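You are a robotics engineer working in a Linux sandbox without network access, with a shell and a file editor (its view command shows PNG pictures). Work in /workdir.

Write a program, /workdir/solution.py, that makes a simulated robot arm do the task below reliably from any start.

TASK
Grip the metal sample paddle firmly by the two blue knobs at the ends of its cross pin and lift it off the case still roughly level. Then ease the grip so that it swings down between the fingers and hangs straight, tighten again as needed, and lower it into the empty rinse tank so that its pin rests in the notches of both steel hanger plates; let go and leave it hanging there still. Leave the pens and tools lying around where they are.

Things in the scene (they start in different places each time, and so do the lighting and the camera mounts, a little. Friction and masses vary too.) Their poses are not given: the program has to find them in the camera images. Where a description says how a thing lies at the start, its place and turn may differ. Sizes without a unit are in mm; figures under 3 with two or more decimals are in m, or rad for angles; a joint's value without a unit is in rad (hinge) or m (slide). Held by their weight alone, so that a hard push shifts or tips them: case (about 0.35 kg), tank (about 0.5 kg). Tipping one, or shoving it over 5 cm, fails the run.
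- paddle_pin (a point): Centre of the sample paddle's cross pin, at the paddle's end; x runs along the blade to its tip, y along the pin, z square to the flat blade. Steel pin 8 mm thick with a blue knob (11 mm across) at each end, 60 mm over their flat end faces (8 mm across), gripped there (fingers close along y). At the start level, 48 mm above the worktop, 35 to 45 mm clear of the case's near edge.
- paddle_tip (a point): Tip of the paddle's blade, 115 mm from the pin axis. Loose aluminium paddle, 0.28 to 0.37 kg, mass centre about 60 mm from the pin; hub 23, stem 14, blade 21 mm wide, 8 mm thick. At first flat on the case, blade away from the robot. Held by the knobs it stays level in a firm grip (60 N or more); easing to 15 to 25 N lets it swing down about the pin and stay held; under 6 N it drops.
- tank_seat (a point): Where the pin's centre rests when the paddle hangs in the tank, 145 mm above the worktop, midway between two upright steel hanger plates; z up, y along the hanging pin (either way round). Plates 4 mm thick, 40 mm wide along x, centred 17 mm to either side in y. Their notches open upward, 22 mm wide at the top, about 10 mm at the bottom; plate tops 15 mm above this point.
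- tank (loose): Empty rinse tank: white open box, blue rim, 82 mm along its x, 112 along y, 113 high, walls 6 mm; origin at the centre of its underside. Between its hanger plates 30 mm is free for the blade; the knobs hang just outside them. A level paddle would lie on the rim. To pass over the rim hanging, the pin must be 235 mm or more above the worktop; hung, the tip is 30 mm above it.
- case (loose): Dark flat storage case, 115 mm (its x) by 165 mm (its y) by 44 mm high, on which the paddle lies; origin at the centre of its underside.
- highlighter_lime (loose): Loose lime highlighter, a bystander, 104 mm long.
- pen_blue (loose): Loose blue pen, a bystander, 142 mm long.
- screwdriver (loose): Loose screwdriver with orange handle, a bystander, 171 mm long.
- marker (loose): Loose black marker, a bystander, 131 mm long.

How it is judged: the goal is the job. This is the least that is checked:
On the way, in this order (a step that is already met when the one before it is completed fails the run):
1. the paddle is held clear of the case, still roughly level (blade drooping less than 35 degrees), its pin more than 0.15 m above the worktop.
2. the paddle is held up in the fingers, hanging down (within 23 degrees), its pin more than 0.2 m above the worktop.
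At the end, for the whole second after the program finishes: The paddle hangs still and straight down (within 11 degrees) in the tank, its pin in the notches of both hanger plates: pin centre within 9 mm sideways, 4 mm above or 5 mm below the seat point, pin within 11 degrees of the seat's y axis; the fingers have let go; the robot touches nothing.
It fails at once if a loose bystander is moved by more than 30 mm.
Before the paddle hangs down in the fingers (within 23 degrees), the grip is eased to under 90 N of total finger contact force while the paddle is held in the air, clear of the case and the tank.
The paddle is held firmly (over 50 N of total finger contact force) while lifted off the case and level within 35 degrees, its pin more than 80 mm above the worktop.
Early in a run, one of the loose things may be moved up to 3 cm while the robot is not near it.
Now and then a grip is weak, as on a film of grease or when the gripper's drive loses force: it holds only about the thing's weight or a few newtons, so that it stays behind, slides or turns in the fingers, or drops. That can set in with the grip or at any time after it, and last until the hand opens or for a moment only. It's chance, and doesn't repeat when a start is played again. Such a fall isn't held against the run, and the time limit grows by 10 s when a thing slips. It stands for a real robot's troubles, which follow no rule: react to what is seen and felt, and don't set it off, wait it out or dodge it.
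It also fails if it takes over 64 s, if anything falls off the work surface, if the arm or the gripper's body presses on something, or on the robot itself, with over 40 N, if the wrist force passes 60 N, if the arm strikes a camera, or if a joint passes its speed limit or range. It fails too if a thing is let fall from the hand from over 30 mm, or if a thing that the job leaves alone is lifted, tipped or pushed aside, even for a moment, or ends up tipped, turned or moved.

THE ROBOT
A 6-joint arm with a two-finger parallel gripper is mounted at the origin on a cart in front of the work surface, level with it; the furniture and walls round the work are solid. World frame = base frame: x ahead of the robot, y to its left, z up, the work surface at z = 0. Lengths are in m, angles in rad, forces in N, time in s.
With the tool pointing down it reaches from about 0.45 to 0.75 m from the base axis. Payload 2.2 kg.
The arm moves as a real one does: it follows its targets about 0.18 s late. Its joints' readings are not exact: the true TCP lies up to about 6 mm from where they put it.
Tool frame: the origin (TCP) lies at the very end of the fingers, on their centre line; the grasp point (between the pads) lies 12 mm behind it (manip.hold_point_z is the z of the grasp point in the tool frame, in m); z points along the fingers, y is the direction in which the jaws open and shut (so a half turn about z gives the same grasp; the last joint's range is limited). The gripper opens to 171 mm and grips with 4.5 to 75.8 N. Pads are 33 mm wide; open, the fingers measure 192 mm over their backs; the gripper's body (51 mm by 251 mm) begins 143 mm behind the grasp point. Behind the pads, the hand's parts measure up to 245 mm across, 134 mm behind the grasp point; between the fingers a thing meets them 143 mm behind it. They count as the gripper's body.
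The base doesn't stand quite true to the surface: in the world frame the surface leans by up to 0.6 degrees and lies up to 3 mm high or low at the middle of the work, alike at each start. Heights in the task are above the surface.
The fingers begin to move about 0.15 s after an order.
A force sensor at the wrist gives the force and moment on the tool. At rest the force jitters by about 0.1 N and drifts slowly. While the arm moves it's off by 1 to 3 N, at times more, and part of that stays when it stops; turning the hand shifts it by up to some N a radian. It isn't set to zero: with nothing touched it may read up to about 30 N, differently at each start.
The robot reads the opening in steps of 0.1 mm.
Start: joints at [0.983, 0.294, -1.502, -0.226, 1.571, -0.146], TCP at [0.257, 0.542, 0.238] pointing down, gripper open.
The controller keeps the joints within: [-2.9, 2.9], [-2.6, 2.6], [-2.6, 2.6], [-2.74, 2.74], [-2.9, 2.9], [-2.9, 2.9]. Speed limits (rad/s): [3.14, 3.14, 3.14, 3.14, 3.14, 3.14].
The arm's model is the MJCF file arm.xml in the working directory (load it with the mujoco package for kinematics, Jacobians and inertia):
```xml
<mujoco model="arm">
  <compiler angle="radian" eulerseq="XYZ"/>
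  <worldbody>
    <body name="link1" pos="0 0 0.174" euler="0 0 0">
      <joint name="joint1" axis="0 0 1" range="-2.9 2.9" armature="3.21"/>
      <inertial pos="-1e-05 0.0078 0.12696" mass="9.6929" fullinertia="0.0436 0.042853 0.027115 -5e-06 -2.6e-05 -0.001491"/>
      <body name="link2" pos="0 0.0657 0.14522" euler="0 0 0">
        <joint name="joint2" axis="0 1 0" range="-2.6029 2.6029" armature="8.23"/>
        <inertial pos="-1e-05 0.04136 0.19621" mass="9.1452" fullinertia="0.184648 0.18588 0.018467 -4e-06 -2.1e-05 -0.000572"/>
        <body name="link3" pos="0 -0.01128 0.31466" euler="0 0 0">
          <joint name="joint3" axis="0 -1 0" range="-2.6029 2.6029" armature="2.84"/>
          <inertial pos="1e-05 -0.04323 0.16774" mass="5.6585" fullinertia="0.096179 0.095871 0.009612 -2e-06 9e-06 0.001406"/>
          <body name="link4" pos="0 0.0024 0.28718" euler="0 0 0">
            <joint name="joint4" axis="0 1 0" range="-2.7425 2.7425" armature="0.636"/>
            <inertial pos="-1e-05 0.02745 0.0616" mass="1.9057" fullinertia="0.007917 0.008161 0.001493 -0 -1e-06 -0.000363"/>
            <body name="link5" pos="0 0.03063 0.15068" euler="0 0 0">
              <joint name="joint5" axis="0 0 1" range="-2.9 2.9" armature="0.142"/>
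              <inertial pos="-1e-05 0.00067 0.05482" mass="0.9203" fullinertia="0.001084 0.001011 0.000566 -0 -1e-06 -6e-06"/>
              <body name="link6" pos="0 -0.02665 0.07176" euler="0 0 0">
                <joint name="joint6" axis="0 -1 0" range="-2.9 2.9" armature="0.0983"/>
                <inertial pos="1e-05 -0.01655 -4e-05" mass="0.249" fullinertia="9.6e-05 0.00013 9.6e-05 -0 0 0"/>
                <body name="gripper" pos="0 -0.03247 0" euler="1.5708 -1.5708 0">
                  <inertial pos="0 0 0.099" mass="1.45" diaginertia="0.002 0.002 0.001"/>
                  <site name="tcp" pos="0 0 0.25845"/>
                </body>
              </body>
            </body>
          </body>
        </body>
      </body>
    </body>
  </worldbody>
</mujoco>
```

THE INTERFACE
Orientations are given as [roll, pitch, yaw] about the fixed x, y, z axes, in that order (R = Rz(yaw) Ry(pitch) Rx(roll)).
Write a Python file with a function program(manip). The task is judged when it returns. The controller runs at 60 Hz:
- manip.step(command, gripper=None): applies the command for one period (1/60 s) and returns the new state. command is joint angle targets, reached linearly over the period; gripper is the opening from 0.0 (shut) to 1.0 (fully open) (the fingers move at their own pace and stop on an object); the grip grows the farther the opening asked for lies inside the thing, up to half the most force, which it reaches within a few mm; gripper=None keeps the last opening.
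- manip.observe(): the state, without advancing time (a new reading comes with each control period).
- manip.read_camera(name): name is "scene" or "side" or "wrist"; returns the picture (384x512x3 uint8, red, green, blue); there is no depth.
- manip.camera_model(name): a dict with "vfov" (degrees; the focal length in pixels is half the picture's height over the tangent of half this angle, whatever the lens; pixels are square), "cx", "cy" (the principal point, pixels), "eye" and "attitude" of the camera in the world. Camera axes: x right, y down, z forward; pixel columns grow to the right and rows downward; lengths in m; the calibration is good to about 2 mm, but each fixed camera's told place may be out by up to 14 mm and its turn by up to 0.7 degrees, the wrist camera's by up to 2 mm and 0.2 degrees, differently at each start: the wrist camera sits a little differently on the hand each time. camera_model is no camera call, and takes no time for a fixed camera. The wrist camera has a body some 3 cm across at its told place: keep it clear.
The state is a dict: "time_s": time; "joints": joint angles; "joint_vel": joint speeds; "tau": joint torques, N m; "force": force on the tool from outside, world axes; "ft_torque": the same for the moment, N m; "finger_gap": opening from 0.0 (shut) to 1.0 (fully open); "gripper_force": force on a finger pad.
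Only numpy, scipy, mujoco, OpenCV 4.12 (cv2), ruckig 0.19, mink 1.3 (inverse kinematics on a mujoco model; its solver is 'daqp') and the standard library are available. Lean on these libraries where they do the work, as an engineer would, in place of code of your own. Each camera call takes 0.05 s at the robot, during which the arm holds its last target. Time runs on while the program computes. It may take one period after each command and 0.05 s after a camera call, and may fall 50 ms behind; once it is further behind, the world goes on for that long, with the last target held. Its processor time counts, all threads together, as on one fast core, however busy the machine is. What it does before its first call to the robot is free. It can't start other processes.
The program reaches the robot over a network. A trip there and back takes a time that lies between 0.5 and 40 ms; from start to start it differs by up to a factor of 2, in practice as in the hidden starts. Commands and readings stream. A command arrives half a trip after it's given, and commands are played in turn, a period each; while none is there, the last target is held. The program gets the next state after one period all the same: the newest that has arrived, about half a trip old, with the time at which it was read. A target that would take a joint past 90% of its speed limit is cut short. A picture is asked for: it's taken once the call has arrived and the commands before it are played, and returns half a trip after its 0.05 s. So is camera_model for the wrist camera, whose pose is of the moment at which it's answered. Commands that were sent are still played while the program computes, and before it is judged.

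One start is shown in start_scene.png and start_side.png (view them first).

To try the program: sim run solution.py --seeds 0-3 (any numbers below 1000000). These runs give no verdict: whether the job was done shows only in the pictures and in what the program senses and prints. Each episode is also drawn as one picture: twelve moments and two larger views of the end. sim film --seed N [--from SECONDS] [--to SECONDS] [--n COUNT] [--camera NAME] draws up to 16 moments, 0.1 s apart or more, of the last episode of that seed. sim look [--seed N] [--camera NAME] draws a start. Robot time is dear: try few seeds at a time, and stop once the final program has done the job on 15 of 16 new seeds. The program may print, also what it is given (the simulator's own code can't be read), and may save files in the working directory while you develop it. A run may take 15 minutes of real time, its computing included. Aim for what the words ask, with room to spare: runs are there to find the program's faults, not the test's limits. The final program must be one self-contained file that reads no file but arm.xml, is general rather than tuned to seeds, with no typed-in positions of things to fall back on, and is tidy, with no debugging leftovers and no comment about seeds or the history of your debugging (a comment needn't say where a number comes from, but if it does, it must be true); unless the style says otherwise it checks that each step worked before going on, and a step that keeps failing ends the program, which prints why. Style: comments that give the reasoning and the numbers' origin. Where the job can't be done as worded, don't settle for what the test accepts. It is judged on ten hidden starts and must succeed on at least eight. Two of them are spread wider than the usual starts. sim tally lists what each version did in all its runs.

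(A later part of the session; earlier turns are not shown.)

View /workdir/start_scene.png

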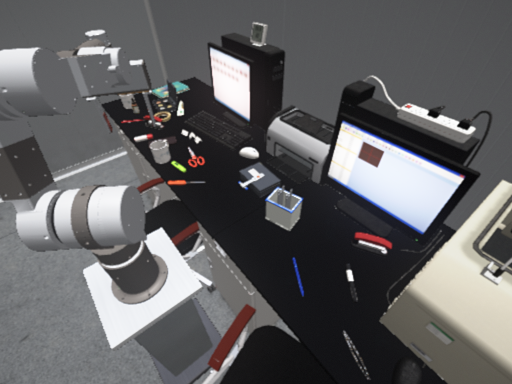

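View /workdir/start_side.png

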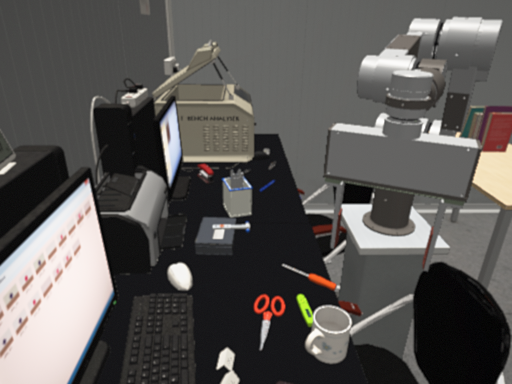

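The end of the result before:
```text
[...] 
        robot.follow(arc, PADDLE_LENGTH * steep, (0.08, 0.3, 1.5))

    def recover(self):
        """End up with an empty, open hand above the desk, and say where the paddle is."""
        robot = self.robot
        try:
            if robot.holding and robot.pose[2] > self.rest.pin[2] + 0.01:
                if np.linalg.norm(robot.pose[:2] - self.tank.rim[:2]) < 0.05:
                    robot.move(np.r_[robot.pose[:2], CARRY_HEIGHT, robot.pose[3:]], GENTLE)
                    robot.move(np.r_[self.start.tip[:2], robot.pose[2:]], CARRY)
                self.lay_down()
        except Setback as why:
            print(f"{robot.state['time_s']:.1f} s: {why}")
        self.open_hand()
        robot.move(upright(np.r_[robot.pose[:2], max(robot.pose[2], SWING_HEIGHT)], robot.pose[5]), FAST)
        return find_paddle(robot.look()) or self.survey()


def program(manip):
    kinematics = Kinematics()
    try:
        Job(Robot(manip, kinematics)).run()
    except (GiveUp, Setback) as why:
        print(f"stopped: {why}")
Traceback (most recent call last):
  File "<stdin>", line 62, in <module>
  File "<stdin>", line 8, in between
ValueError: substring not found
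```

```bash
cd /workdir && echo '{}' > dev/cfg.txt && cp solution.py dev/v2.py && cat -n solution.py | sed -n 1,430p
```

```bash
cd /workdir && cat -n solution.py | sed -n 430,900p; cat dev/wrap.py
```

```text
     1	"""Lift the sample paddle by its knobs, let it swing down, and hang it in the rinse tank.
     2	
     3	All measuring is done with the wrist camera.  It sees the paddle, the tank and the pads
     4	alike, so most of the error of its mount and of the joint readings cancels.
     5	
     6	The gripper cannot hold every paddle flat.  At its top force (37.9 N a pad) the knobs were
     7	measured to slip at about 0.17 N m, and a flat paddle needs 0.165 to 0.22 N m (0.28 to 0.37 kg
     8	at 60 mm): lifted straight up, the heavy ones droop 45 to 50 degrees.  So the hand is banked
     9	about the blade's long axis while it lifts.  The blade then stays level along its length and
    10	only cos(bank) of the weight turns the pin, but its flat face leans by the bank angle.
    11	"""
    12	from dataclasses import dataclass
    13	from itertools import combinations, product
    14	
    15	import cv2
    16	import mink
    17	import mujoco
    18	import numpy as np
    19	from ruckig import InputParameter, Ruckig, Trajectory
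    20	from scipy.ndimage import map_coordinates
    21	from scipy.optimize import least_squares
    22	from scipy.spatial.transform import Rotation
    23	
    24	DT = 1 / 60
    25	UP = np.array([0.0, 0.0, 1.0])
    26	FLIP = np.diag([1.0, -1.0, -1.0])  # hand frame (z back along the fingers) <-> tool frame
    27	
    28	# Sizes given in the task.
    29	FULL_OPENING = 0.171
    30	PADDLE_LENGTH = 0.115
    31	PIN_LENGTH = 0.060
    32	PIN_ON_CASE = 0.048
    33	RIM_HEIGHT = 0.113
    34	SEAT_HEIGHT = 0.145
    35	PLATE_HEIGHT = 0.160
    36	
    37	# Sizes measured in wrist pictures.
    38	KNOB_SPAN = 0.0527                      # between the centres of the two blue patches
    39	DOT = np.array([0.085, 0.0, 0.0045])    # the blade's orange dot, in the paddle's frame
    40	DOT_RADIUS = 0.0083
    41	RIM_HALF = np.array([0.0419, 0.0569])   # outer edge of the blue rim
    42	
    43	# The grip.  Forces are per pad.
    44	GRIP_DEPTH = 0.017      # pin behind the fingertips: room to slide, yet short of the pads' step at 21 mm
    45	APPROACH_GAP = 0.084    # 12 mm to spare at each knob
    46	NARROW_GAP = 0.070      # 5 mm to spare, for tight places
    47	FIRM_GAP = 0.054        # gives the top force; if the knobs escape, the fingers stop here
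    48	LOST_GAP = 0.0555       # on the knobs the fingers were never measured closer than 56.2 mm
    49	GRIP_RATE = 17600.0     # N per m of commanded opening (measured)
    50	TOP_FORCE = 37.9
    51	FULL_FORCE_TRAVEL = 0.0011  # asked this far inside the gap, the fingers give it (measured)
    52	EASING_RATE = 35.0      # N/s: slow enough for friction to brake the swing short of the bottom
    53	SWING_FORCES = (9.0, 6.0)  # tried in turn; 6 N a pad still bears over twice the weight
    54	CARRY_FORCE = 22.0      # no swinging, yet the knobs slide before the wrist's 60 N limit
    55	
    56	# The lift.  cos(49 deg) = 0.66 of the flat load; the worst paddle measured slipped near 0.75.
    57	BANK = np.radians(49)
    58	PAD_TWIST = np.radians(9)   # the pads give this much under the load before they slip (measured)
    59	SWING_HEIGHT = 0.235        # above the 0.2 m asked for, and the tip passes 75 mm over the case
    60	CARRY_HEIGHT = 0.290        # the hanging tip passes 15 mm over the hanger plates
    61	
    62	# Free space over the desk, read off the fixed cameras: monitors ahead, analyser and mug aside.
    63	FREE_X, FREE_Y = 0.79, 0.53
    64	SURVEY = [(0.55, 0.2), (0.56, 0.0), (0.55, -0.2), (0.46, -0.3), (0.44, 0.0), (0.46, 0.3)]
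    65	SURVEY_HEIGHT = 0.34
    66	
    67	# Speed, acceleration and jerk.  A turn counts as the motion of the wrist, 0.3 m behind the pin.
    68	TURN_LEVER = 0.3
    69	FAST = (0.55, 1.5, 6.0)
    70	CARRY = (0.30, 0.7, 2.5)
    71	GENTLE = (0.16, 0.3, 0.9)    # adds 3 % to the paddle's weight and hardly stirs the pads' 3 Hz twist
    72	RIGHTING = (0.65, 3.3, 16.0)  # takes the bank off in 0.8 s, the joints at 75 % of their limit
    73	LOWERING = (0.03, 0.2, 1.0)
    74	PROBE = (0.005, 0.1, 1.0)    # the arm runs on 1 mm after a touch; on the desk that is about 18 N
    75	
    76	ATTEMPTS = 4
    77	
    78	
    79	class Setback(Exception):
    80	    """A step did not work; the job can be taken up again from the grip."""
    81	
    82	
    83	class GiveUp(Exception):
    84	    """The job cannot go on."""
    85	
    86	
    87	def unit(v):
    88	    return v / np.linalg.norm(v, axis=-1, keepdims=True)
    89	
    90	
    91	def rotation(rpy):
    92	    return Rotation.from_euler("xyz", rpy).as_matrix()
    93	
    94	
    95	def heading(yaw):
    96	    return np.array([np.cos(yaw), np.sin(yaw), 0.0])
    97	
    98	
    99	def wrap(angle, period=2 * np.pi):
   100	    return (angle + period / 2) % period - period / 2
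   101	
   102	
   103	def upright(position, yaw):
   104	    """A hand pose [x, y, z, roll, pitch, yaw] with the fingers pointing straight down."""
   105	    return np.r_[position, 0.0, 0.0, yaw]
   106	
   107	
   108	def raised(pose, height):
   109	    return pose + np.r_[0, 0, height, 0, 0, 0]
   110	
   111	
   112	# ---------------------------------------------------------------------------------- vision
   113	
   114	@dataclass
   115	class Paddle:
   116	    pin: np.ndarray
   117	    axes: np.ndarray  # columns: along the blade, along the pin, square to the blade
   118	    sharp: bool       # the dot was seen; without it only the pin and the blade's side are known
   119	
   120	    @property
   121	    def yaw(self):
   122	        """Heading of the blade if it were swung level about the pin."""
   123	        return np.arctan2(-self.axes[0, 1], self.axes[1, 1])
   124	
   125	    @property
   126	    def droop(self):
   127	        return np.arcsin(-self.axes[2, 0])
   128	
   129	    @property
   130	    def tip(self):
   131	        return self.pin + PADDLE_LENGTH * self.axes[:, 0]
   132	
   133	
   134	@dataclass
   135	class Tank:
   136	    rim: np.ndarray  # centre of the rim
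   137	    yaw: float
   138	
   139	    @property
   140	    def seat(self):
   141	        return self.rim + (SEAT_HEIGHT - RIM_HEIGHT) * UP
   142	
   143	    def distance(self, points):
   144	        """Least distance of the points from the tank's box or its hanger plates."""
   145	        local = np.abs((points - self.rim + RIM_HEIGHT * UP) @ rotation([0, 0, self.yaw]))
   146	        boxes = np.array([[0.045, 0.058, 0.117], [0.020, 0.020, PLATE_HEIGHT]])
   147	        return np.linalg.norm(np.maximum(local[:, None] - boxes, 0), axis=-1).min()
   148	
   149	
   150	class View:
   151	    """One wrist picture with its pinhole model (the lens shows no measurable distortion)."""
   152	
   153	    def __init__(self, image, lens, eye, axes):
   154	        self.image = image.astype(np.float32)
   155	        # Blue minus red survives the auto-exposure: about 180 on knobs and rim, under 40 on
   156	        # the grey case, and below -50 on the orange dot.
   157	        self.blue = self.image[..., 2] - self.image[..., 0]
   158	        self.grey = self.image.mean(axis=2)
   159	        self.focal = image.shape[0] / 2 / np.tan(np.radians(lens["vfov"]) / 2)
   160	        self.centre = np.array([lens["cx"], lens["cy"]])
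   161	        self.eye, self.axes = eye, axes
   162	
   163	    def project(self, points):
   164	        local = (points - self.eye) @ self.axes
   165	        return self.centre + self.focal * local[..., :2] / local[..., 2:]
   166	
   167	    def rays(self, pixels):
   168	        plane = (pixels - self.centre) / self.focal
   169	        return np.concatenate([plane, np.ones_like(plane[..., :1])], -1) @ self.axes.T
   170	
   171	    def on_plane(self, pixels, height):
   172	        rays = self.rays(pixels)
   173	        return self.eye + rays * (height - self.eye[2]) / rays[..., 2:]
   174	
   175	    def sample(self, channel, points):
   176	        pixels = self.project(points)
   177	        return map_coordinates(channel, [pixels[..., 1], pixels[..., 0]], order=1)
   178	
   179	    def patches(self, channel, mask, smallest, largest):
   180	        """Centres and areas of the mask's patches, edge pixels counted by their coverage."""
   181	        _, labels, stats, _ = cv2.connectedComponentsWithStats(mask.astype(np.uint8))
   182	        found = []
   183	        for label, (x, y, w, h, area) in enumerate(stats):
   184	            if label and smallest <= area <= largest and max(w, h) ** 2 < 20 * area:
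   185	                box = np.s_[max(y - 2, 0):y + h + 2, max(x - 2, 0):x + w + 2]
   186	                own = labels[box] == label
   187	                cover = np.clip((channel[box] / np.median(channel[box][own]) - 0.15) / 0.6, 0, 1)
   188	                cover *= cv2.dilate(own.astype(np.uint8), np.ones((3, 3), np.uint8))
   189	                rows, columns = np.mgrid[box[0].start:box[0].start + own.shape[0],
   190	                                         box[1].start:box[1].start + own.shape[1]]
   191	                found.append((np.array([(cover * columns).sum(), (cover * rows).sum()]) / cover.sum(),
   192	                              cover.sum()))
   193	        return found
   194	
   195	
   196	def place_knobs(view, pixels, up, span):
   197	    """Where two knobs are, given their distance apart and a pin that is square to `up`."""
   198	    rays = view.rays(pixels)
   199	    rays /= -(rays @ up)[:, None]
   200	    return view.eye + rays * span / np.linalg.norm(rays[0] - rays[1])
   201	
   202	
   203	def knob_pairs(view, up, span, least, most):
   204	    """Pixels of pairs of blue patches that look like the knobs.
   205	
   206	    At any range a knob's patch covers about 0.026 of the span squared; `least` and `most` bound that.
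   207	    """
   208	    for first, second in combinations(view.patches(view.blue, view.blue > 70, 15, 500), 2):
   209	        pixels = np.array([first[0], second[0]])
   210	        shares = np.array([first[1], second[1]]) / np.sum((first[0] - second[0]) ** 2)
   211	        if least < shares.min() and shares.max() < most:
   212	            knobs = place_knobs(view, pixels, up, span)
   213	            between = knobs[0] + np.linspace(0.15, 0.85, 9)[:, None] * (knobs[1] - knobs[0])
   214	            if np.median(view.sample(view.grey, between)) > 70:  # bright steel joins them
   215	                yield pixels
   216	
   217	
   218	def blade_frames(knobs, up, droops):
   219	    """Paddle axes for each droop in degrees, first to one side of the pin and then to the other."""
   220	    y = unit(knobs[0] - knobs[1])
   221	    turns = Rotation.from_euler("y", np.array(droops)[:, None], degrees=True).as_matrix()
   222	    return np.concatenate([np.column_stack([np.cross(way, up), way, up]) @ turns for way in (y, -y)])
   223	
   224	
   225	def fit_paddle(view, pixels, up, span):
   226	    """The paddle's whole pose from the knobs and the orange dot; None if no dot fits them."""
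   227	    def dot_misfit(pin, axes, dot):
   228	        """Pixel error of the dot's place and of its size; the size tells up from down."""
   229	        centre = pin + axes @ DOT
   230	        sight = view.eye - centre
   231	        facing = np.maximum(np.sum(axes[..., 2] * sight, axis=-1), 1e-6)
   232	        size = view.focal * DOT_RADIUS * np.sqrt(np.pi * facing / np.abs(sight @ view.axes[:, 2]) ** 3)
   233	        return np.concatenate([view.project(centre) - dot[0], 0.7 * (size - np.sqrt(dot[1]))[..., None]], -1)
   234	
   235	    def tilt_cost(sine):
   236	        """A weak pull of the pin to square: 4 degrees weigh about a pixel, 30 degrees under three."""
   237	        return np.arcsinh(sine / np.radians(4))
   238	
   239	    red, green, blue = view.image.transpose(2, 0, 1)
   240	    orange = (view.blue < -25) & (green - blue > 0.33 * (red - green))  # 0.4 up on the dot, 0.25 on the pads
   241	    knobs = place_knobs(view, pixels, up, span)
   242	    across = np.cross(unit(knobs[0] - knobs[1]), up)
   243	    reach = 2.5 * np.linalg.norm(pixels[0] - pixels[1])
   244	    dots = [dot for dot in view.patches(-view.blue, orange, 10, 2500)
   245	            if np.linalg.norm(dot[0] - pixels.mean(axis=0)) < reach]
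   246	    least, best = 5.0, None  # the worst misfit accepted, in pixels
   247	    for tilt in np.radians(np.arange(-36, 37, 3)):  # after a slip or a fall the pin is seldom square
   248	        tilted = Rotation.from_rotvec(tilt * across).apply(up)
   249	        knobs = place_knobs(view, pixels, tilted, span)
   250	        frames = blade_frames(knobs, tilted, range(-50, 110, 2))
   251	        for dot in dots:
   252	            misfit = np.hypot(np.linalg.norm(dot_misfit(knobs.mean(axis=0), frames, dot), axis=-1),
   253	                              tilt_cost(np.sin(tilt)))
   254	            if misfit.min() < least:
   255	                least, best = misfit.min(), (knobs, frames[misfit.argmin()], dot)
   256	    if best is None:
   257	        return None
   258	    knobs, axes, dot = best
   259	    ends = np.sign((knobs - knobs.mean(axis=0)) @ axes[:, 1])[:, None] * span / 2
   260	
   261	    def pose(x):
   262	        return knobs.mean(axis=0) + x[:3] / 1000, Rotation.from_rotvec(x[3:], degrees=True).as_matrix() @ axes
   263	
   264	    def residuals(x):
   265	        pin, turned = pose(x)
   266	        return np.r_[(view.project(pin + ends * turned[:, 1]) - pixels).ravel(),
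   267	                     dot_misfit(pin, turned, dot), tilt_cost(turned[:, 1] @ up)]
   268	
   269	    pin, turned = pose(least_squares(residuals, np.zeros(6), method="lm").x)
   270	    stem = view.sample(view.grey, pin + np.linspace(0.015, 0.065, 8)[:, None] * turned[:, 0])
   271	    return Paddle(pin, turned, True) if np.median(stem) > 50 else None  # metal must lead to the dot
   272	
   273	
   274	def guess_paddle(view, pixels):
   275	    """A paddle whose dot is face down or lost in glare: the stem shows on which side the blade is."""
   276	    knobs = place_knobs(view, pixels, UP, KNOB_SPAN)
   277	    pin, frames = knobs.mean(axis=0), blade_frames(knobs, UP, [0])
   278	    contrasts = []
   279	    for axes in frames:
   280	        stem = pin + np.linspace(0.013, 0.03, 6)[:, None] * axes[:, 0]
   281	        left, middle, right = (view.sample(view.grey, stem + y * axes[:, 1]) for y in (0.012, 0, -0.012))
   282	        contrasts.append(np.median(middle - np.minimum(left, right)))
   283	    return Paddle(pin, frames[np.argmax(contrasts)], False) if max(contrasts) > 20 else None
   284	
   285	
   286	def find_paddle(view):
   287	    """The paddle lying on the desk or on the case, or hanging in the tank."""
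   288	    fits = [fit_paddle(view, pixels, UP, KNOB_SPAN) or guess_paddle(view, pixels)
   289	            for pixels in knob_pairs(view, UP, KNOB_SPAN, 0.017, 0.045)]
   290	    return max((paddle for paddle in fits if paddle and -0.06 < paddle.pin[2] < 0.19),
   291	               key=lambda paddle: paddle.sharp, default=None)
   292	
   293	
   294	def find_tank(view):
   295	    """Match the rim's rectangle to the blue in the picture, laid flat at the rim's height."""
   296	    cell = 0.003
   297	    grid = np.stack(np.meshgrid(view.eye[0] + np.arange(-0.36, 0.2, cell),
   298	                                view.eye[1] + np.arange(-0.36, 0.36, cell), indexing="ij"), -1)
   299	    mask = cv2.dilate((view.blue > 55).astype(np.float32), np.ones((3, 3), np.uint8))
   300	    flat = view.sample(mask, np.dstack([grid, np.full(grid.shape[:2], RIM_HEIGHT)]))
   301	    corners = (RIM_HALF - 0.002) * np.array([[1, 1], [1, -1], [-1, -1], [-1, 1]]) / cell
   302	    half = 25
   303	    best = (0.62, None)  # more than two whole sides must show
   304	    for yaw in np.radians(np.arange(-90, 90, 4)):
   305	        outline = np.zeros((2 * half + 1,) * 2, np.float32)
   306	        turned = corners @ rotation([0, 0, yaw])[:2, :2].T + half
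   307	        cv2.polylines(outline, [np.round(turned[:, ::-1]).astype(np.int32)], True, 1.0)
   308	        scores = cv2.matchTemplate(flat, outline / outline.sum(), cv2.TM_CCORR)
   309	        row, column = np.unravel_index(scores.argmax(), scores.shape)
   310	        if scores[row, column] > best[0]:
   311	            best = (scores[row, column], Tank(np.r_[grid[row + half, column + half], RIM_HEIGHT], yaw))
   312	    return best[1] and fit_rim(view, best[1])
   313	
   314	
   315	def fit_rim(view, tank):
   316	    """Refine the tank's pose on the outer edge of the rim; its size gives the height."""
   317	    offsets = np.arange(-0.009, 0.009, 0.0002)
   318	    for _ in range(2):
   319	        axes = rotation([0, 0, tank.yaw])
   320	        edges, normals = [], []
   321	        for axis, sign in ((0, 1), (0, -1), (1, 1), (1, -1)):
   322	            reach = RIM_HALF[1 - axis] - 0.01  # keep off the lugs at the corners
   323	            for along in np.linspace(-reach, reach, 24):
   324	                line = (tank.rim + along * axes[:, 1 - axis]
   325	                        + (RIM_HALF[axis] + offsets)[:, None] * sign * axes[:, axis])
   326	                blue = view.sample(view.blue, line)
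   327	                peak, outside = blue.argmax(), blue[-5:].mean()
   328	                level = (blue[peak] + outside) / 2
   329	                below = peak + np.argmax(blue[peak:] < level)
   330	                if blue[peak] > 80 and abs(outside) < 30 and below > peak:
   331	                    share = (blue[below - 1] - level) / (blue[below - 1] - blue[below])
   332	                    edges.append(view.project(line[below - 1] + share * (line[below] - line[below - 1])))
   333	                    normals.append(sign * np.eye(2)[axis])
   334	        if len(edges) < 30 or np.sum(np.unique(normals, axis=0, return_counts=True)[1] >= 4) < 3:
   335	            return None
   336	        edges, normals = np.array(edges), np.array(normals)
   337	
   338	        def residuals(x):
   339	            local = (view.on_plane(edges, x[2]) - x[:3]) @ rotation([0, 0, x[3]])
   340	            return 1000 * (np.sum(local[:, :2] * normals, axis=1) - np.abs(normals) @ RIM_HALF)
   341	
   342	        fit = least_squares(residuals, np.r_[tank.rim, tank.yaw], loss="soft_l1", f_scale=0.3,
   343	                            x_scale=[1, 1, 3, 20])
   344	        tank = Tank(fit.x[:3], fit.x[3])
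   345	    good = np.median(np.abs(fit.fun)) < 0.5 and abs(tank.rim[2] - RIM_HEIGHT) < 0.025
   346	    return tank if good else None
   347	
   348	
   349	# ----------------------------------------------------------------------------------- robot
   350	
   351	class Kinematics:
   352	    """The arm's model: forward kinematics by mujoco, inverse by mink."""
   353	
   354	    def __init__(self):
   355	        self.model = mujoco.MjModel.from_xml_path("arm.xml")
   356	        self.configuration = mink.Configuration(self.model)
   357	        self.task = mink.FrameTask("tcp", "site", position_cost=1.0, orientation_cost=TURN_LEVER)
   358	        self.limits = [mink.ConfigurationLimit(self.model)]
   359	
   360	    def hand(self, joints):
   361	        """TCP position and hand axes."""
   362	        self.configuration.update(joints)
   363	        data = self.configuration.data
   364	        return data.site_xpos[0].copy(), data.site_xmat[0].reshape(3, 3) @ FLIP
   365	
   366	    def solve(self, tcp, axes, joints, iterations):
   367	        self.configuration.update(joints)
   368	        self.task.set_target(mink.SE3.from_rotation_and_translation(mink.SO3.from_matrix(axes @ FLIP), tcp))
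   369	        for _ in range(iterations):
   370	            step = mink.solve_ik(self.configuration, [self.task], 1.0, "daqp", 1e-5, limits=self.limits)
   371	            self.configuration.integrate_inplace(step / max(1.0, np.abs(step).max() / 0.5), 1.0)
   372	        return self.configuration.q
   373	
   374	    def wrist_centres(self, joints):
   375	        self.configuration.update(joints)
   376	        return self.configuration.data.xpos[4:7].copy()
   377	
   378	
   379	class Robot:
   380	    """Straight-line moves of a point fixed in the hand (the pivot), and the robot's senses."""
   381	
   382	    def __init__(self, manip, kinematics):
   383	        self.manip, self.kinematics = manip, kinematics
   384	        self.state = manip.observe()
   385	        self.joints = np.array(self.state["joints"])
   386	        self.forces = [self.state["force"]]
   387	        self.opening = FULL_OPENING
   388	        self.wanted_squeeze = None  # if set, the opening is steered to give this pad force
   389	        tcp, axes = kinematics.hand(self.joints)
   390	        self.pivot = np.zeros(3)
   391	        self.pose = np.r_[tcp, Rotation.from_matrix(axes).as_euler("xyz")]
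   392	        self.set_pivot(GRIP_DEPTH * UP)
   393	        self.lens = manip.camera_model("wrist")
   394	        self.camera_place = (np.array(self.lens["eye"]) - tcp) @ axes
   395	        self.camera_axes = axes.T @ rotation(self.lens["attitude"])
   396	
   397	    @property
   398	    def gap(self):
   399	        return self.state["finger_gap"] * FULL_OPENING
   400	
   401	    @property
   402	    def squeeze(self):
   403	        return self.state["gripper_force"]
   404	
   405	    @property
   406	    def holding(self):
   407	        return LOST_GAP < self.gap < PIN_LENGTH + 0.003 and self.squeeze > 0.3
   408	
   409	    def hand(self):
   410	        return self.kinematics.hand(np.array(self.state["joints"]))
   411	
   412	    def set_pivot(self, pivot):
   413	        self.pose = self.pose + np.r_[rotation(self.pose[3:]) @ (pivot - self.pivot), 0, 0, 0]
   414	        self.pivot = pivot
   415	
   416	    def solve(self, pose, joints, iterations):
   417	        axes = rotation(pose[3:])
   418	        return self.kinematics.solve(pose[:3] - axes @ self.pivot, axes, joints, iterations)
   419	
   420	    def tick(self):
   421	        if self.wanted_squeeze:
   422	            # The pads' stiffness varies from spot to spot, so the force needs feedback.  The
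   423	            # fingers answer 0.25 s late; twice that as the time constant hardly overshoots.
   424	            rate = np.clip((self.squeeze - self.wanted_squeeze) / 0.5, -EASING_RATE, EASING_RATE)
   425	            self.opening = max(FIRM_GAP, self.opening + rate * DT / GRIP_RATE)
   426	        self.state = self.manip.step(self.joints, self.opening / FULL_OPENING)
   427	        self.forces.append(self.state["force"])
   428	
   429	    def wait(self, seconds):
   430	        for _ in range(round(seconds / DT)):
```

```text
   430	        for _ in range(round(seconds / DT)):
   431	            self.tick()
   432	
   433	    def set_gap(self, gap):
   434	        """Bring the empty fingers to this gap, and wait until they are there."""
   435	        self.opening, self.wanted_squeeze = gap, None
   436	        for _ in range(round(1.5 / DT)):
   437	            if abs(self.gap - gap) < 0.001:
   438	                return
   439	            self.tick()
   440	
   441	    def force(self, periods):
   442	        return np.mean(self.forces[-periods:], axis=0)
   443	
   444	    def follow(self, path, length, limits, stop=None):
   445	        """Run through path(0..1); return True if `stop`, given the change of force, ended it."""
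   446	        request, profile = InputParameter(1), Trajectory(1)
   447	        request.target_position = [max(length, 1e-6)]
   448	        request.max_velocity, request.max_acceleration, request.max_jerk = ([x] for x in limits)
   449	        Ruckig(1).calculate(request, profile)
   450	        zero = self.force(10)  # the sensor has no zero of its own
   451	        passed = [(self.pose, self.joints)]
   452	        for t in np.arange(DT, profile.duration + DT, DT):
   453	            pose = path(profile.at_time(min(t, profile.duration))[0][0] / request.target_position[0])
   454	            joints = self.solve(pose, self.joints, 2)
   455	            if np.abs(joints - self.joints).max() > 2.8 * DT:  # 90 % of the speed limit
   456	                raise GiveUp("a move would take a joint past its speed limit")
   457	            self.pose, self.joints = pose, joints
   458	            passed.append((pose, joints))
   459	            self.tick()
   460	            change = self.force(3) - zero
   461	            bumped = np.linalg.norm(change) > 18  # well over the weight plus the sensor's errors
   462	            if bumped or (stop and stop(change)):
   463	                # The arm is some 0.18 s behind its targets: take back what it has not yet done.
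   464	                for self.pose, self.joints in passed[:-13:-1]:
   465	                    self.tick()
   466	                self.wait(0.45)
   467	                if bumped:
   468	                    raise Setback("the hand bumped into something")
   469	                return True
   470	        return False
   471	
   472	    def move(self, goal, limits, stop=None):
   473	        start, change = self.pose, goal - self.pose
   474	        length = max(np.linalg.norm(change[:3]), TURN_LEVER * np.linalg.norm(change[3:]))
   475	        return self.follow(lambda u: start + u * change, length, limits, stop)
   476	
   477	    def touch_down(self, distance, threshold):
   478	        """Go down slowly until something pushes back; False if nothing does."""
   479	        self.wait(0.4)
   480	        return self.move(raised(self.pose, -distance), PROBE, lambda change: change[2] > threshold)
   481	
   482	    def look(self, settle=0.35):
   483	        self.wait(settle)
   484	        image = self.manip.read_camera("wrist")
   485	        self.tick()
   486	        tcp, axes = self.hand()
   487	        return View(image, self.lens, tcp + axes @ self.camera_place, axes @ self.camera_axes)
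   488	
   489	
   490	# ------------------------------------------------------------------------------------- job
   491	
   492	class Job:
   493	    def __init__(self, robot):
   494	        self.robot = robot
   495	        self.tank = None
   496	        self.start = None     # the paddle as first seen on the case
   497	        self.rest = None      # the paddle as it lay before the present grip
   498	        self.gripped = None   # the same, as seen in the closed fingers
   499	        self.knob_pixels = None  # where the wrist camera last saw the knobs in the fingers
   500	        self.dot_down = False  # it has fallen on its face
   501	        self.lifted = False   # the level lift and the swing have been done
   502	
   503	    def run(self):
   504	        paddle = self.survey()
   505	        for _ in range(ATTEMPTS):
   506	            try:
   507	                paddle = self.look_closely(paddle)
   508	                if self.lifted and self.is_hung(paddle):
   509	                    return
   510	                self.grip(paddle)
   511	                if self.lifted:
   512	                    self.lift_straight()
   513	                else:
   514	                    self.lift_level()
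   515	                self.swing_down()
   516	                self.lifted = True
   517	                self.seat()
   518	                return self.release()
   519	            except Setback as why:
   520	                print(f"{self.robot.state['time_s']:.1f} s: {why}")
   521	                paddle = self.recover()
   522	        raise GiveUp(f"the paddle is not hung after {ATTEMPTS} attempts")
   523	
   524	    # -- finding things
   525	
   526	    def survey(self):
   527	        """Pass over the desk until both the paddle and the tank have been seen."""
   528	        robot, paddle = self.robot, None
   529	        robot.opening = FULL_OPENING  # wide open, the fingers hide the least
   530	        for x, y in SURVEY:
   531	            robot.move(upright([x, y, SURVEY_HEIGHT], 0.0), FAST)
   532	            view = robot.look(0.25)
   533	            paddle = find_paddle(view) or paddle
   534	            self.tank = self.tank or find_tank(view)
   535	            if paddle and self.tank:
   536	                return paddle
   537	        raise GiveUp("the tank is not to be seen" if paddle else "the paddle is not to be seen")
   538	
   539	    def hand_yaw(self, paddle):
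   540	        """The way round that will show the dot to the camera, if the last joint reaches it."""
   541	        bearing = np.arctan2(paddle.pin[1], paddle.pin[0])
   542	        turn = wrap(paddle.yaw + np.pi * self.dot_down - bearing)
   543	        return bearing + (turn if abs(turn) < 2.5 else wrap(turn, np.pi))
   544	
   545	    def has_fallen(self, paddle):
   546	        return np.linalg.norm(paddle.pin - self.start.pin) > 0.012
   547	
   548	    def look_closely(self, paddle):
   549	        """Measure the paddle from just above; it may have been moved since it was seen."""
   550	        robot = self.robot
   551	        robot.opening = APPROACH_GAP
   552	        for _ in range(3):
   553	            hover = upright(paddle.pin + 0.07 * UP, self.hand_yaw(paddle))
   554	            # The fingertips pass over the plates, and come down only where there is room.
   555	            over = raised(hover, max(PLATE_HEIGHT + GRIP_DEPTH + 0.025 - hover[2], 0))
   556	            if np.linalg.norm(robot.pose[:2] - hover[:2]) > 0.04 or abs(robot.pose[5] - hover[5]) > 0.3:
   557	                if robot.pose[2] < over[2] - 0.01:
   558	                    robot.move(raised(robot.pose, over[2] - robot.pose[2]), FAST)
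   559	                robot.move(over, FAST)
   560	            robot.set_gap(APPROACH_GAP)
   561	            robot.move(hover if self.clearance([hover]) > 0.015 else over, FAST)
   562	            view = robot.look()
   563	            seen = find_paddle(view)
   564	            if seen is None:
   565	                raise Setback("the paddle is not where it was seen")
   566	            self.tank = find_tank(view) or self.tank
   567	            shift, paddle = np.linalg.norm(seen.pin[:2] - paddle.pin[:2]), seen
   568	            self.dot_down = bool(self.rest and self.has_fallen(paddle) and not paddle.sharp)
   569	            if shift < 0.012 and abs(self.hand_yaw(paddle) - hover[5]) < 0.3:
   570	                break
   571	        self.start = self.start or paddle
   572	        # A tilted pin looks short, and so too far away; but it cannot lie below the desk.
   573	        lowest = self.start.pin[2] - PIN_ON_CASE + 0.008
   574	        if paddle.pin[2] < lowest:
   575	            paddle.pin = view.on_plane(view.project(paddle.pin), lowest)
   576	        return paddle
   577	
   578	    def held_paddle(self, settle=0.35):
   579	        """The paddle in the fingers, from a new picture.  The pivot is put on its pin."""
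   580	        robot = self.robot
   581	        view = robot.look(settle)
   582	        if not robot.holding:
   583	            raise Setback("the paddle has slipped out of the fingers")
   584	        tcp, axes = robot.hand()
   585	        up = axes[:, 2]
   586	        span = KNOB_SPAN - (PIN_LENGTH - robot.gap) / 2  # the knobs' ends sink into the pads
   587	        for pixels in knob_pairs(view, up, span, 0.019, 0.033):
   588	            x, y, z = ((place_knobs(view, pixels, up, span) - tcp) @ axes).T
   589	            if np.all((np.abs(x) < 0.022) & (np.abs(np.abs(y) - span / 2) < 0.005) & (np.abs(z - 0.01) < 0.03)):
   590	                self.knob_pixels = pixels  # a knob on each pad
   591	                break
   592	        else:
   593	            # The rim or the blue pen behind a knob runs together with it.  If there is still
   594	            # blue where both knobs were, they have not moved.
   595	            if self.knob_pixels is None or map_coordinates(view.blue, self.knob_pixels.T[::-1], order=1).min() < 70:
   596	                raise Setback("the knobs cannot be made out in the fingers")
   597	        paddle = fit_paddle(view, self.knob_pixels, up, span)
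   598	        if paddle is None or abs(paddle.axes[:, 1] @ axes[:, 1]) < np.cos(np.radians(20)):
   599	            # The dot is turned away, as it is when the blade has swung a little past plumb.
   600	            knobs = place_knobs(view, self.knob_pixels, up, span)
   601	            along = (knobs[0] - knobs[1]) * np.sign((knobs[0] - knobs[1]) @ axes[:, 1])
   602	            paddle = Paddle(knobs.mean(axis=0), rotation([0, np.pi / 2, np.arctan2(-along[0], along[1])]), False)
   603	        robot.set_pivot((paddle.pin - tcp) @ axes)
   604	        return paddle
   605	
   606	    def is_hung(self, paddle):
   607	        offset = paddle.pin - self.tank.seat
   608	        return (np.linalg.norm(offset[:2]) < 0.006 and abs(offset[2]) < 0.006
   609	                and (paddle.droop > np.radians(82) or not paddle.sharp)
   610	                and abs(wrap(paddle.yaw - self.tank.yaw, np.pi)) < np.radians(8))
   611	
   612	    # -- planning
   613	
   614	    def clearance(self, poses):
   615	        """Least room, in m, that the hand and the wrist have in any of these poses."""
   616	        robot = self.robot
   617	        # The gripper's body and the fingers' backs (from the task's sizes), and the camera.
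   618	        back = robot.opening / 2 + 0.011
   619	        outline = np.array([*product((-0.026, 0.026), np.linspace(-0.126, 0.126, 9), (0.145, 0.19, 0.24)),
   620	                            *product((-0.017, 0, 0.017), (-back, back), (0, 0.05, 0.1)),
   621	                            robot.camera_place + [0.025, 0, -0.02]])
   622	        joints, room = robot.joints, np.inf
   623	        for pose in poses:
   624	            joints = robot.solve(pose, joints, 5)
   625	            tcp, axes = robot.kinematics.hand(joints)
   626	            hand = tcp + outline @ axes.T
   627	            wrist = robot.kinematics.wrist_centres(joints)  # housings of about 60 mm radius
   628	            room = min(room,
   629	                       self.tank.distance(hand), self.tank.distance(wrist) - 0.06,
   630	                       FREE_X - max(hand[:, 0].max(), wrist[:, 0].max() + 0.06),
   631	                       FREE_Y - max(np.abs(hand[:, 1]).max(), np.abs(wrist[:, 1]).max() + 0.06),
   632	                       # The elbow must neither fold onto the arm nor come near its straight
   633	                       # position, where it would have to turn very fast; 1 rad counts as 0.3 m.
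   634	                       TURN_LEVER * min(joints[2] + 2.59, -0.45 - joints[2], 2.2 - abs(joints[3])))
   635	        return room
   636	
   637	    def swing_place(self, below):
   638	        """Where to swing above a point: low, in case the paddle falls, unless the tank is near."""
   639	        near = np.linalg.norm(below[:2] - self.tank.rim[:2]) < PADDLE_LENGTH + 0.03
   640	        return np.r_[below[:2], CARRY_HEIGHT if near else SWING_HEIGHT]
   641	
   642	    def plan_lift(self):
   643	        """Key poses of the banked lift, to the side and with the turn that leave the most room."""
   644	        pin, yaw = self.robot.pose[:3], self.robot.pose[5]
   645	        way = np.sign(np.cos(self.rest.yaw - yaw))  # -1 if the blade points away from the camera
   646	        bearing = np.arctan2(pin[1], pin[0])
   647	        tip = pin + way * PADDLE_LENGTH * heading(yaw)
   648	        plans = []
   649	        for turn, side in product((0.0, 0.4), (1, -1)):
   650	            # The pin rises 50 mm about the tip, which still rests on the case: that gives the
   651	            # gripper's body room to bank.  The hand pitches after the blade (26 degrees), less
   652	            # the pads' twist.  25 mm higher the tip is clear.
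   653	            turned = yaw + turn * (bearing - yaw)
   654	            propped, clear = (np.r_[tip - way * np.sqrt(PADDLE_LENGTH ** 2 - rise ** 2) * heading(turned) + rise * UP,
   655	                                    side * np.radians(bank), way * np.radians(pitch), turned]
   656	                              for rise, bank, pitch in ((0.05, 40, 15), (0.075, 45, 13)))
   657	            # At mid reach and facing outward, it is mostly the wrist that takes the bank off.
   658	            top = np.r_[self.swing_place(0.56 * heading(0.8 * bearing)), side * BANK,
   659	                        -way * PAD_TWIST * np.cos(BANK), yaw + 0.8 * (bearing - yaw)]
   660	            room = self.clearance([propped, clear, (clear + top) / 2, top, top * [1, 1, 1, 0, 1, 1]])
   661	            plans.append((room, propped, clear, top))
   662	            if side < 0 and max(plan[0] for plan in plans) > 0.04:
   663	                break
   664	        room, *poses = max(plans, key=lambda plan: plan[0])
   665	        if room < 0:
   666	            raise GiveUp("there is no room to bank the hand")
   667	        return poses
   668	
   669	    # -- the steps
   670	
   671	    def grip(self, paddle):
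   672	        robot = self.robot
   673	        self.rest, self.knob_pixels = paddle, None
   674	        fallen = self.has_fallen(paddle)
   675	        robot.set_gap(NARROW_GAP if fallen else APPROACH_GAP)
   676	        # Close to the base or the tank the hand has to lean.  The pads' low corner then meets
   677	        # the desk first, so the knobs are taken nearer to that corner.
   678	        for lean in np.radians([0, 10, -10, 20, -20, 30, -30]):
   679	            offset = 0.008 * np.sign(lean) * heading(self.hand_yaw(paddle))
   680	            goal = np.r_[paddle.pin - offset, 0, lean, self.hand_yaw(paddle)]
   681	            above = raised(goal, robot.pose[2] - goal[2])
   682	            if self.clearance([goal, (goal + above) / 2, above]) > 0.002:
   683	                break
   684	        else:
   685	            raise GiveUp("the paddle lies where the hand cannot get at it")
   686	        if fallen:
   687	            # The fingertips may meet the desk or the case beside the knobs.
   688	            robot.move(above, CARRY)
   689	            robot.move(raised(goal, GRIP_DEPTH + 0.001), CARRY)
   690	            if robot.touch_down(GRIP_DEPTH + 0.001, 2.0):
   691	                robot.move(raised(robot.pose, 0.0005), GENTLE)
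   692	        else:
   693	            robot.move(goal, CARRY)  # over the case's edge there is only air below the knobs
   694	        robot.wait(0.1)
   695	        robot.opening = FIRM_GAP
   696	        self.gripped = self.held_paddle(0.65)
   697	        if robot.squeeze < 0.8 * TOP_FORCE:
   698	            raise Setback(f"the grip is weak ({robot.squeeze:.0f} N)")
   699	
   700	    def lift_level(self):
   701	        """Lift the paddle banked, its blade level, checking low down and at the top that it holds."""
   702	        robot = self.robot
   703	
   704	        def drooped(paddle, degrees):
   705	            return self.gripped.sharp and paddle.droop > np.radians(degrees)  # dot down, there is no telling
   706	
   707	        propped, clear, top = self.plan_lift()
   708	        grasp, pivot = robot.pose, robot.pivot
   709	        robot.move(propped, GENTLE)
   710	        robot.move(clear, GENTLE)
   711	        try:
   712	            # In a weak grip the tip is still on the case, drooping 37 degrees instead of about 20.
   713	            paddle = self.held_paddle(0.25)
   714	            if drooped(paddle, 32) or np.linalg.norm(robot.pivot - pivot) > 0.008:
   715	                raise Setback("the paddle slides or turns in the fingers")
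   716	        except Setback:
   717	            robot.set_pivot(pivot)
   718	            robot.move(propped, CARRY)
   719	            robot.move(raised(grasp, 0.002), CARRY)
   720	            self.open_hand()
   721	            raise
   722	        robot.move(top, GENTLE)
   723	        paddle = self.held_paddle()
   724	        if drooped(paddle, 28):
   725	            raise Setback(f"the blade has drooped {np.degrees(paddle.droop):.0f} degrees in the lift")
   726	        print(f"lifted: pin at {paddle.pin[2]:.3f} m, blade drooping {np.degrees(paddle.droop):.0f} deg")
   727	        if drooped(paddle, 4):
   728	            robot.move(robot.pose - [0, 0, 0, 0, np.sign(propped[4]) * paddle.droop, 0], GENTLE)
   729	
   730	    def lift_straight(self):
   731	        """Pick a fallen paddle up again; it has only to hang now."""
   732	        robot = self.robot
   733	        robot.move(upright(self.swing_place(robot.pose), robot.pose[5]), CARRY)
   734	
   735	    def swing_down(self):
   736	        """Take the bank off and ease the grip until the paddle hangs, then tighten again."""
   737	        robot = self.robot
   738	        # Upright, even the top force lets a heavy paddle turn.  So the bank comes off briskly,
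   739	        # and the easing is timed to set in 0.6 s later, as the hand nears upright.
   740	        robot.opening = robot.gap - FULL_FORCE_TRAVEL - 0.6 * EASING_RATE / GRIP_RATE
   741	        robot.wanted_squeeze = SWING_FORCES[0]
   742	        robot.move(robot.pose * [1, 1, 1, 0, 1, 1], RIGHTING)
   743	        for force in SWING_FORCES:
   744	            robot.wanted_squeeze = force
   745	            for _ in range(round(3 / DT)):
   746	                if robot.squeeze < force + 1:
   747	                    break
   748	                robot.tick()
   749	            paddle = self.held_paddle(0.3)
   750	            if not paddle.sharp:  # swung past plumb: bring the camera round to the dot
   751	                robot.move(robot.pose + [0, 0, 0, 0, np.radians(7), 0], CARRY)
   752	                paddle = self.held_paddle()
   753	            if paddle.sharp and paddle.droop > np.radians(83):
   754	                break
   755	        print(f"eased to {robot.squeeze:.1f} N a pad: hanging at {np.degrees(paddle.droop):.0f} deg")
   756	        robot.wanted_squeeze = CARRY_FORCE
   757	        if paddle.droop < np.radians(72):
   758	            raise Setback("the paddle does not swing down")
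   759	
   760	    def hanging_pose(self, paddle, pin):
   761	        """The hand pose that puts the pin there, along the tank's y, with the blade plumb."""
   762	        _, axes = self.robot.hand()
   763	        bearing = np.arctan2(pin[1], pin[0])
   764	        held = axes.T @ paddle.axes
   765	        wanted = [rotation([0, np.pi / 2, self.tank.yaw + turn]) @ held.T for turn in (0, np.pi)]
   766	        hand = max(wanted, key=lambda m: m[:, 0] @ heading(bearing))
   767	        return np.r_[pin, Rotation.from_matrix(hand).as_euler("xyz")]
   768	
   769	    def seat(self):
   770	        """Carry the paddle over the tank and lower it until the notches bear it."""
   771	        robot = self.robot
   772	        to_carry = CARRY_HEIGHT - SEAT_HEIGHT
   773	        robot.move(np.r_[robot.pose[:2], CARRY_HEIGHT, robot.pose[3:]], CARRY)
   774	        paddle = self.held_paddle(0.2)
   775	        # The tank may have been moved since the survey.  Look again from 50 mm short of it,
   776	        # where the fingers and the pin do not hide the rim.
   777	        above = self.hanging_pose(paddle, self.tank.seat + to_carry * UP)
   778	        robot.move(above - np.r_[0.05 * heading(above[5]), 0, 0, 0], CARRY)
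   779	        paddle = self.held_paddle()
   780	        self.tank = find_tank(robot.look(0))
   781	        if self.tank is None:
   782	            raise GiveUp("the tank is not where it was seen")
   783	        robot.move(self.hanging_pose(paddle, self.tank.seat + to_carry * UP), CARRY)
   784	
   785	        def felt(change):
   786	            return change[2] > 2.5 or not robot.holding
   787	
   788	        # Stop with the pin 10 mm over the plates and look again from close by: the knobs
   789	        # have only 3 mm of play beside the plates, and the notches 1 mm at the bottom.
   790	        for _ in range(2):
   791	            robot.move(self.hanging_pose(paddle, self.tank.seat + 0.029 * UP), GENTLE,
   792	                       lambda change: change[2] > 5 or not robot.holding)
   793	            paddle = self.held_paddle()
   794	            self.tank = fit_rim(robot.look(0), self.tank) or self.tank
   795	            if paddle.pin[2] - self.tank.seat[2] > 0.04:
   796	                raise Setback("the blade caught on its way into the tank")
   797	            robot.move(self.hanging_pose(paddle, np.r_[self.tank.seat[:2], robot.pose[2]]), GENTLE)
   798	            if not robot.move(np.r_[robot.pose[:2], self.tank.seat[2] + 0.005, robot.pose[3:]], LOWERING, felt):
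   799	                robot.touch_down(0.011, 1.5)
   800	            paddle = self.held_paddle(0.1)
   801	            short = paddle.pin[2] - self.tank.seat[2]
   802	            if short < 0.006:
   803	                print(f"seated {1000 * short:+.1f} mm from the expected height")
   804	                return
   805	        raise Setback("the pin does not go down into the notches")
   806	
   807	    def open_hand(self):
   808	        self.robot.set_gap(NARROW_GAP)
   809	        self.robot.wait(0.15)
   810	        self.robot.set_pivot(GRIP_DEPTH * UP)
   811	
   812	    def release(self):
   813	        """Let go, draw back, and watch until the paddle hangs still in the notches."""
   814	        robot = self.robot
   815	        self.open_hand()
   816	        robot.move(raised(robot.pose, 0.06), CARRY)
   817	        robot.opening = APPROACH_GAP + 0.04
   818	        tips = []
   819	        for _ in range(20):
   820	            view = robot.look(0.12)
   821	            self.tank = fit_rim(view, self.tank) or self.tank
   822	            paddle = find_paddle(view)
   823	            tips = tips + [paddle.tip if paddle.sharp else paddle.pin] if paddle and self.is_hung(paddle) else []
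   824	            if len(tips) >= 4 and np.ptp(np.array(tips)[-4:, :2], axis=0).max() < 0.0015:
   825	                offset = 1000 * (paddle.pin - self.tank.seat)
   826	                print(f"hung: pin {np.round(offset, 1)} mm from the seat, blade at "
   827	                      f"{np.degrees(paddle.droop):.0f} deg")
   828	                return
   829	        raise Setback("the paddle does not hang still in the notches")
   830	
   831	    # -- after a setback
   832	
   833	    def lay_down(self):
   834	        """Put the paddle back where it lay: touch down with the tip, then lower the pin about it."""
   835	        robot, rest = self.robot, self.start
   836	        forward = heading(rest.yaw)
   837	        robot.move(upright(robot.pose[:3], robot.pose[5]), CARRY)
   838	        robot.wanted_squeeze = SWING_FORCES[0]  # so that the pin turns freely
   839	        paddle = self.held_paddle(1.6)
   840	        yaw = rest.yaw
   841	        blade = rotation([0, 0, yaw - robot.pose[5]]) @ paddle.axes[:, 0]
   842	        pin = rest.pin + PADDLE_LENGTH * (forward - blade)
   843	        robot.move(upright(np.r_[pin[:2], max(robot.pose[2], pin[2] + 0.01)], yaw), CARRY)
   844	        robot.move(upright(pin + 0.01 * UP, yaw), CARRY)
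   845	        touched = robot.touch_down(0.02, 1.2)
   846	        paddle = self.held_paddle(0.1)
   847	        if not touched or abs(paddle.tip[2] - rest.pin[2]) > 0.012:
   848	            raise GiveUp("the paddle's tip does not find the case")
   849	        pin, tip = robot.pose[:3], robot.pose[:3] + PADDLE_LENGTH * paddle.axes[:, 0]
   850	        steep = np.arctan2((pin - tip)[2], (tip - pin) @ forward)
   851	
   852	        def arc(u):
   853	            angle = steep * (1 - u) + 0.02 * u
   854	            return upright(tip + PADDLE_LENGTH * (np.sin(angle) * UP - np.cos(angle) * forward), yaw)
   855	
   856	        robot.follow(arc, PADDLE_LENGTH * steep, (0.08, 0.3, 1.5))
   857	
   858	    def recover(self):
   859	        """End up with an empty, open hand above the desk, and say where the paddle is."""
   860	        robot = self.robot
   861	        try:
   862	            if robot.holding and robot.pose[2] > self.rest.pin[2] + 0.01:
   863	                if np.linalg.norm(robot.pose[:2] - self.tank.rim[:2]) < 0.05:
   864	                    robot.move(np.r_[robot.pose[:2], CARRY_HEIGHT, robot.pose[3:]], GENTLE)
   865	                    robot.move(np.r_[self.start.tip[:2], robot.pose[2:]], CARRY)
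   866	                self.lay_down()
   867	        except Setback as why:
   868	            print(f"{robot.state['time_s']:.1f} s: {why}")
   869	        self.open_hand()
   870	        robot.move(upright(np.r_[robot.pose[:2], max(robot.pose[2], SWING_HEIGHT)], robot.pose[5]), FAST)
   871	        return find_paddle(robot.look()) or self.survey()
   872	
   873	
   874	def program(manip):
   875	    kinematics = Kinematics()
   876	    try:
   877	        Job(Robot(manip, kinematics)).run()
   878	    except (GiveUp, Setback) as why:
   879	        print(f"stopped: {why}")
import sys,pickle,os,importlib.util
import numpy as np
spec=importlib.util.spec_from_file_location('solution','/workdir/solution.py'); S=importlib.util.module_from_spec(spec); sys.modules['solution']=S; spec.loader.exec_module(S)
CFG=eval(open('/workdir/dev/cfg.txt').read())
class W:
    def __init__(s,m): s.m=m; s.log=[]; s.ims=[]; s.until=-1; s.t=0; s.at=None; s.g=None
    def observe(s): return s.m.observe()
    def camera_model(s,n): return s.m.camera_model(n)
    def read_camera(s,n): return s.m.read_camera(n)
    def step(s,c,g=None):
        if s.at is not None and s.at<=s.t<s.at+CFG['dur'] and g<.066/.171: g=CFG['gap']/.171
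        st=s.m.step(c,g); s.t=st['time_s']; s.log.append((np.array(c),g,st)); return st
def program(manip):
    np.set_printoptions(precision=1,suppress=True,linewidth=170)
    w=W(manip); look=S.Robot.look; hp=S.Job.held_paddle
    def look2(r,*a):
        v=look(r,*a); w.ims.append((w.t,v.image.astype('u1'),r.lens,v.eye,v.axes,r.hand())); return v
    def hp2(j,*a):
        p=hp(j,*a); r=j.robot
        print('  %.1f held z %.3f droop %.1f lean %.1f pivot'%(w.t,p.pin[2],np.degrees(p.droop),np.degrees(np.arcsin(p.axes[2,1]))),r.pivot*1000,'gap %.1f F %.1f'%(r.gap*1000,r.squeeze),'rpy',np.degrees(r.pose[3:])); return p
    S.Robot.look=look2; S.Job.held_paddle=hp2
    for name in ('survey','look_closely','grip','lift_level','lift_straight','swing_down','seat','release','lay_down','recover'):
        def mk(name,f):
            def g(j,*a):
                if CFG.get('phase')==name and w.at is None: w.at=w.t+CFG['delay']
                if CFG.get('scene') and name=='seat': pickle.dump(manip.read_camera('scene'),open('/workdir/dev/scene.pkl','wb'))
                r=f(j,*a)
                print('%.1f %s done'%(w.t,name),*((r.pin*1000,np.degrees([r.yaw,r.droop]),'tank',j.tank.rim*1000,round(np.degrees(j.tank.yaw),1)) if r else ())); return r
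            return g
        setattr(S.Job,name,mk(name,getattr(S.Job,name)))
    try: S.program(w)
    finally:
        n=len(os.listdir('/workdir/data')); f='/workdir/data/r%d_%d.pkl'%(n,abs(w.log[0][2]['force'][0])*100); pickle.dump((w.ims,w.log),open(f,'wb')); print(f)
```

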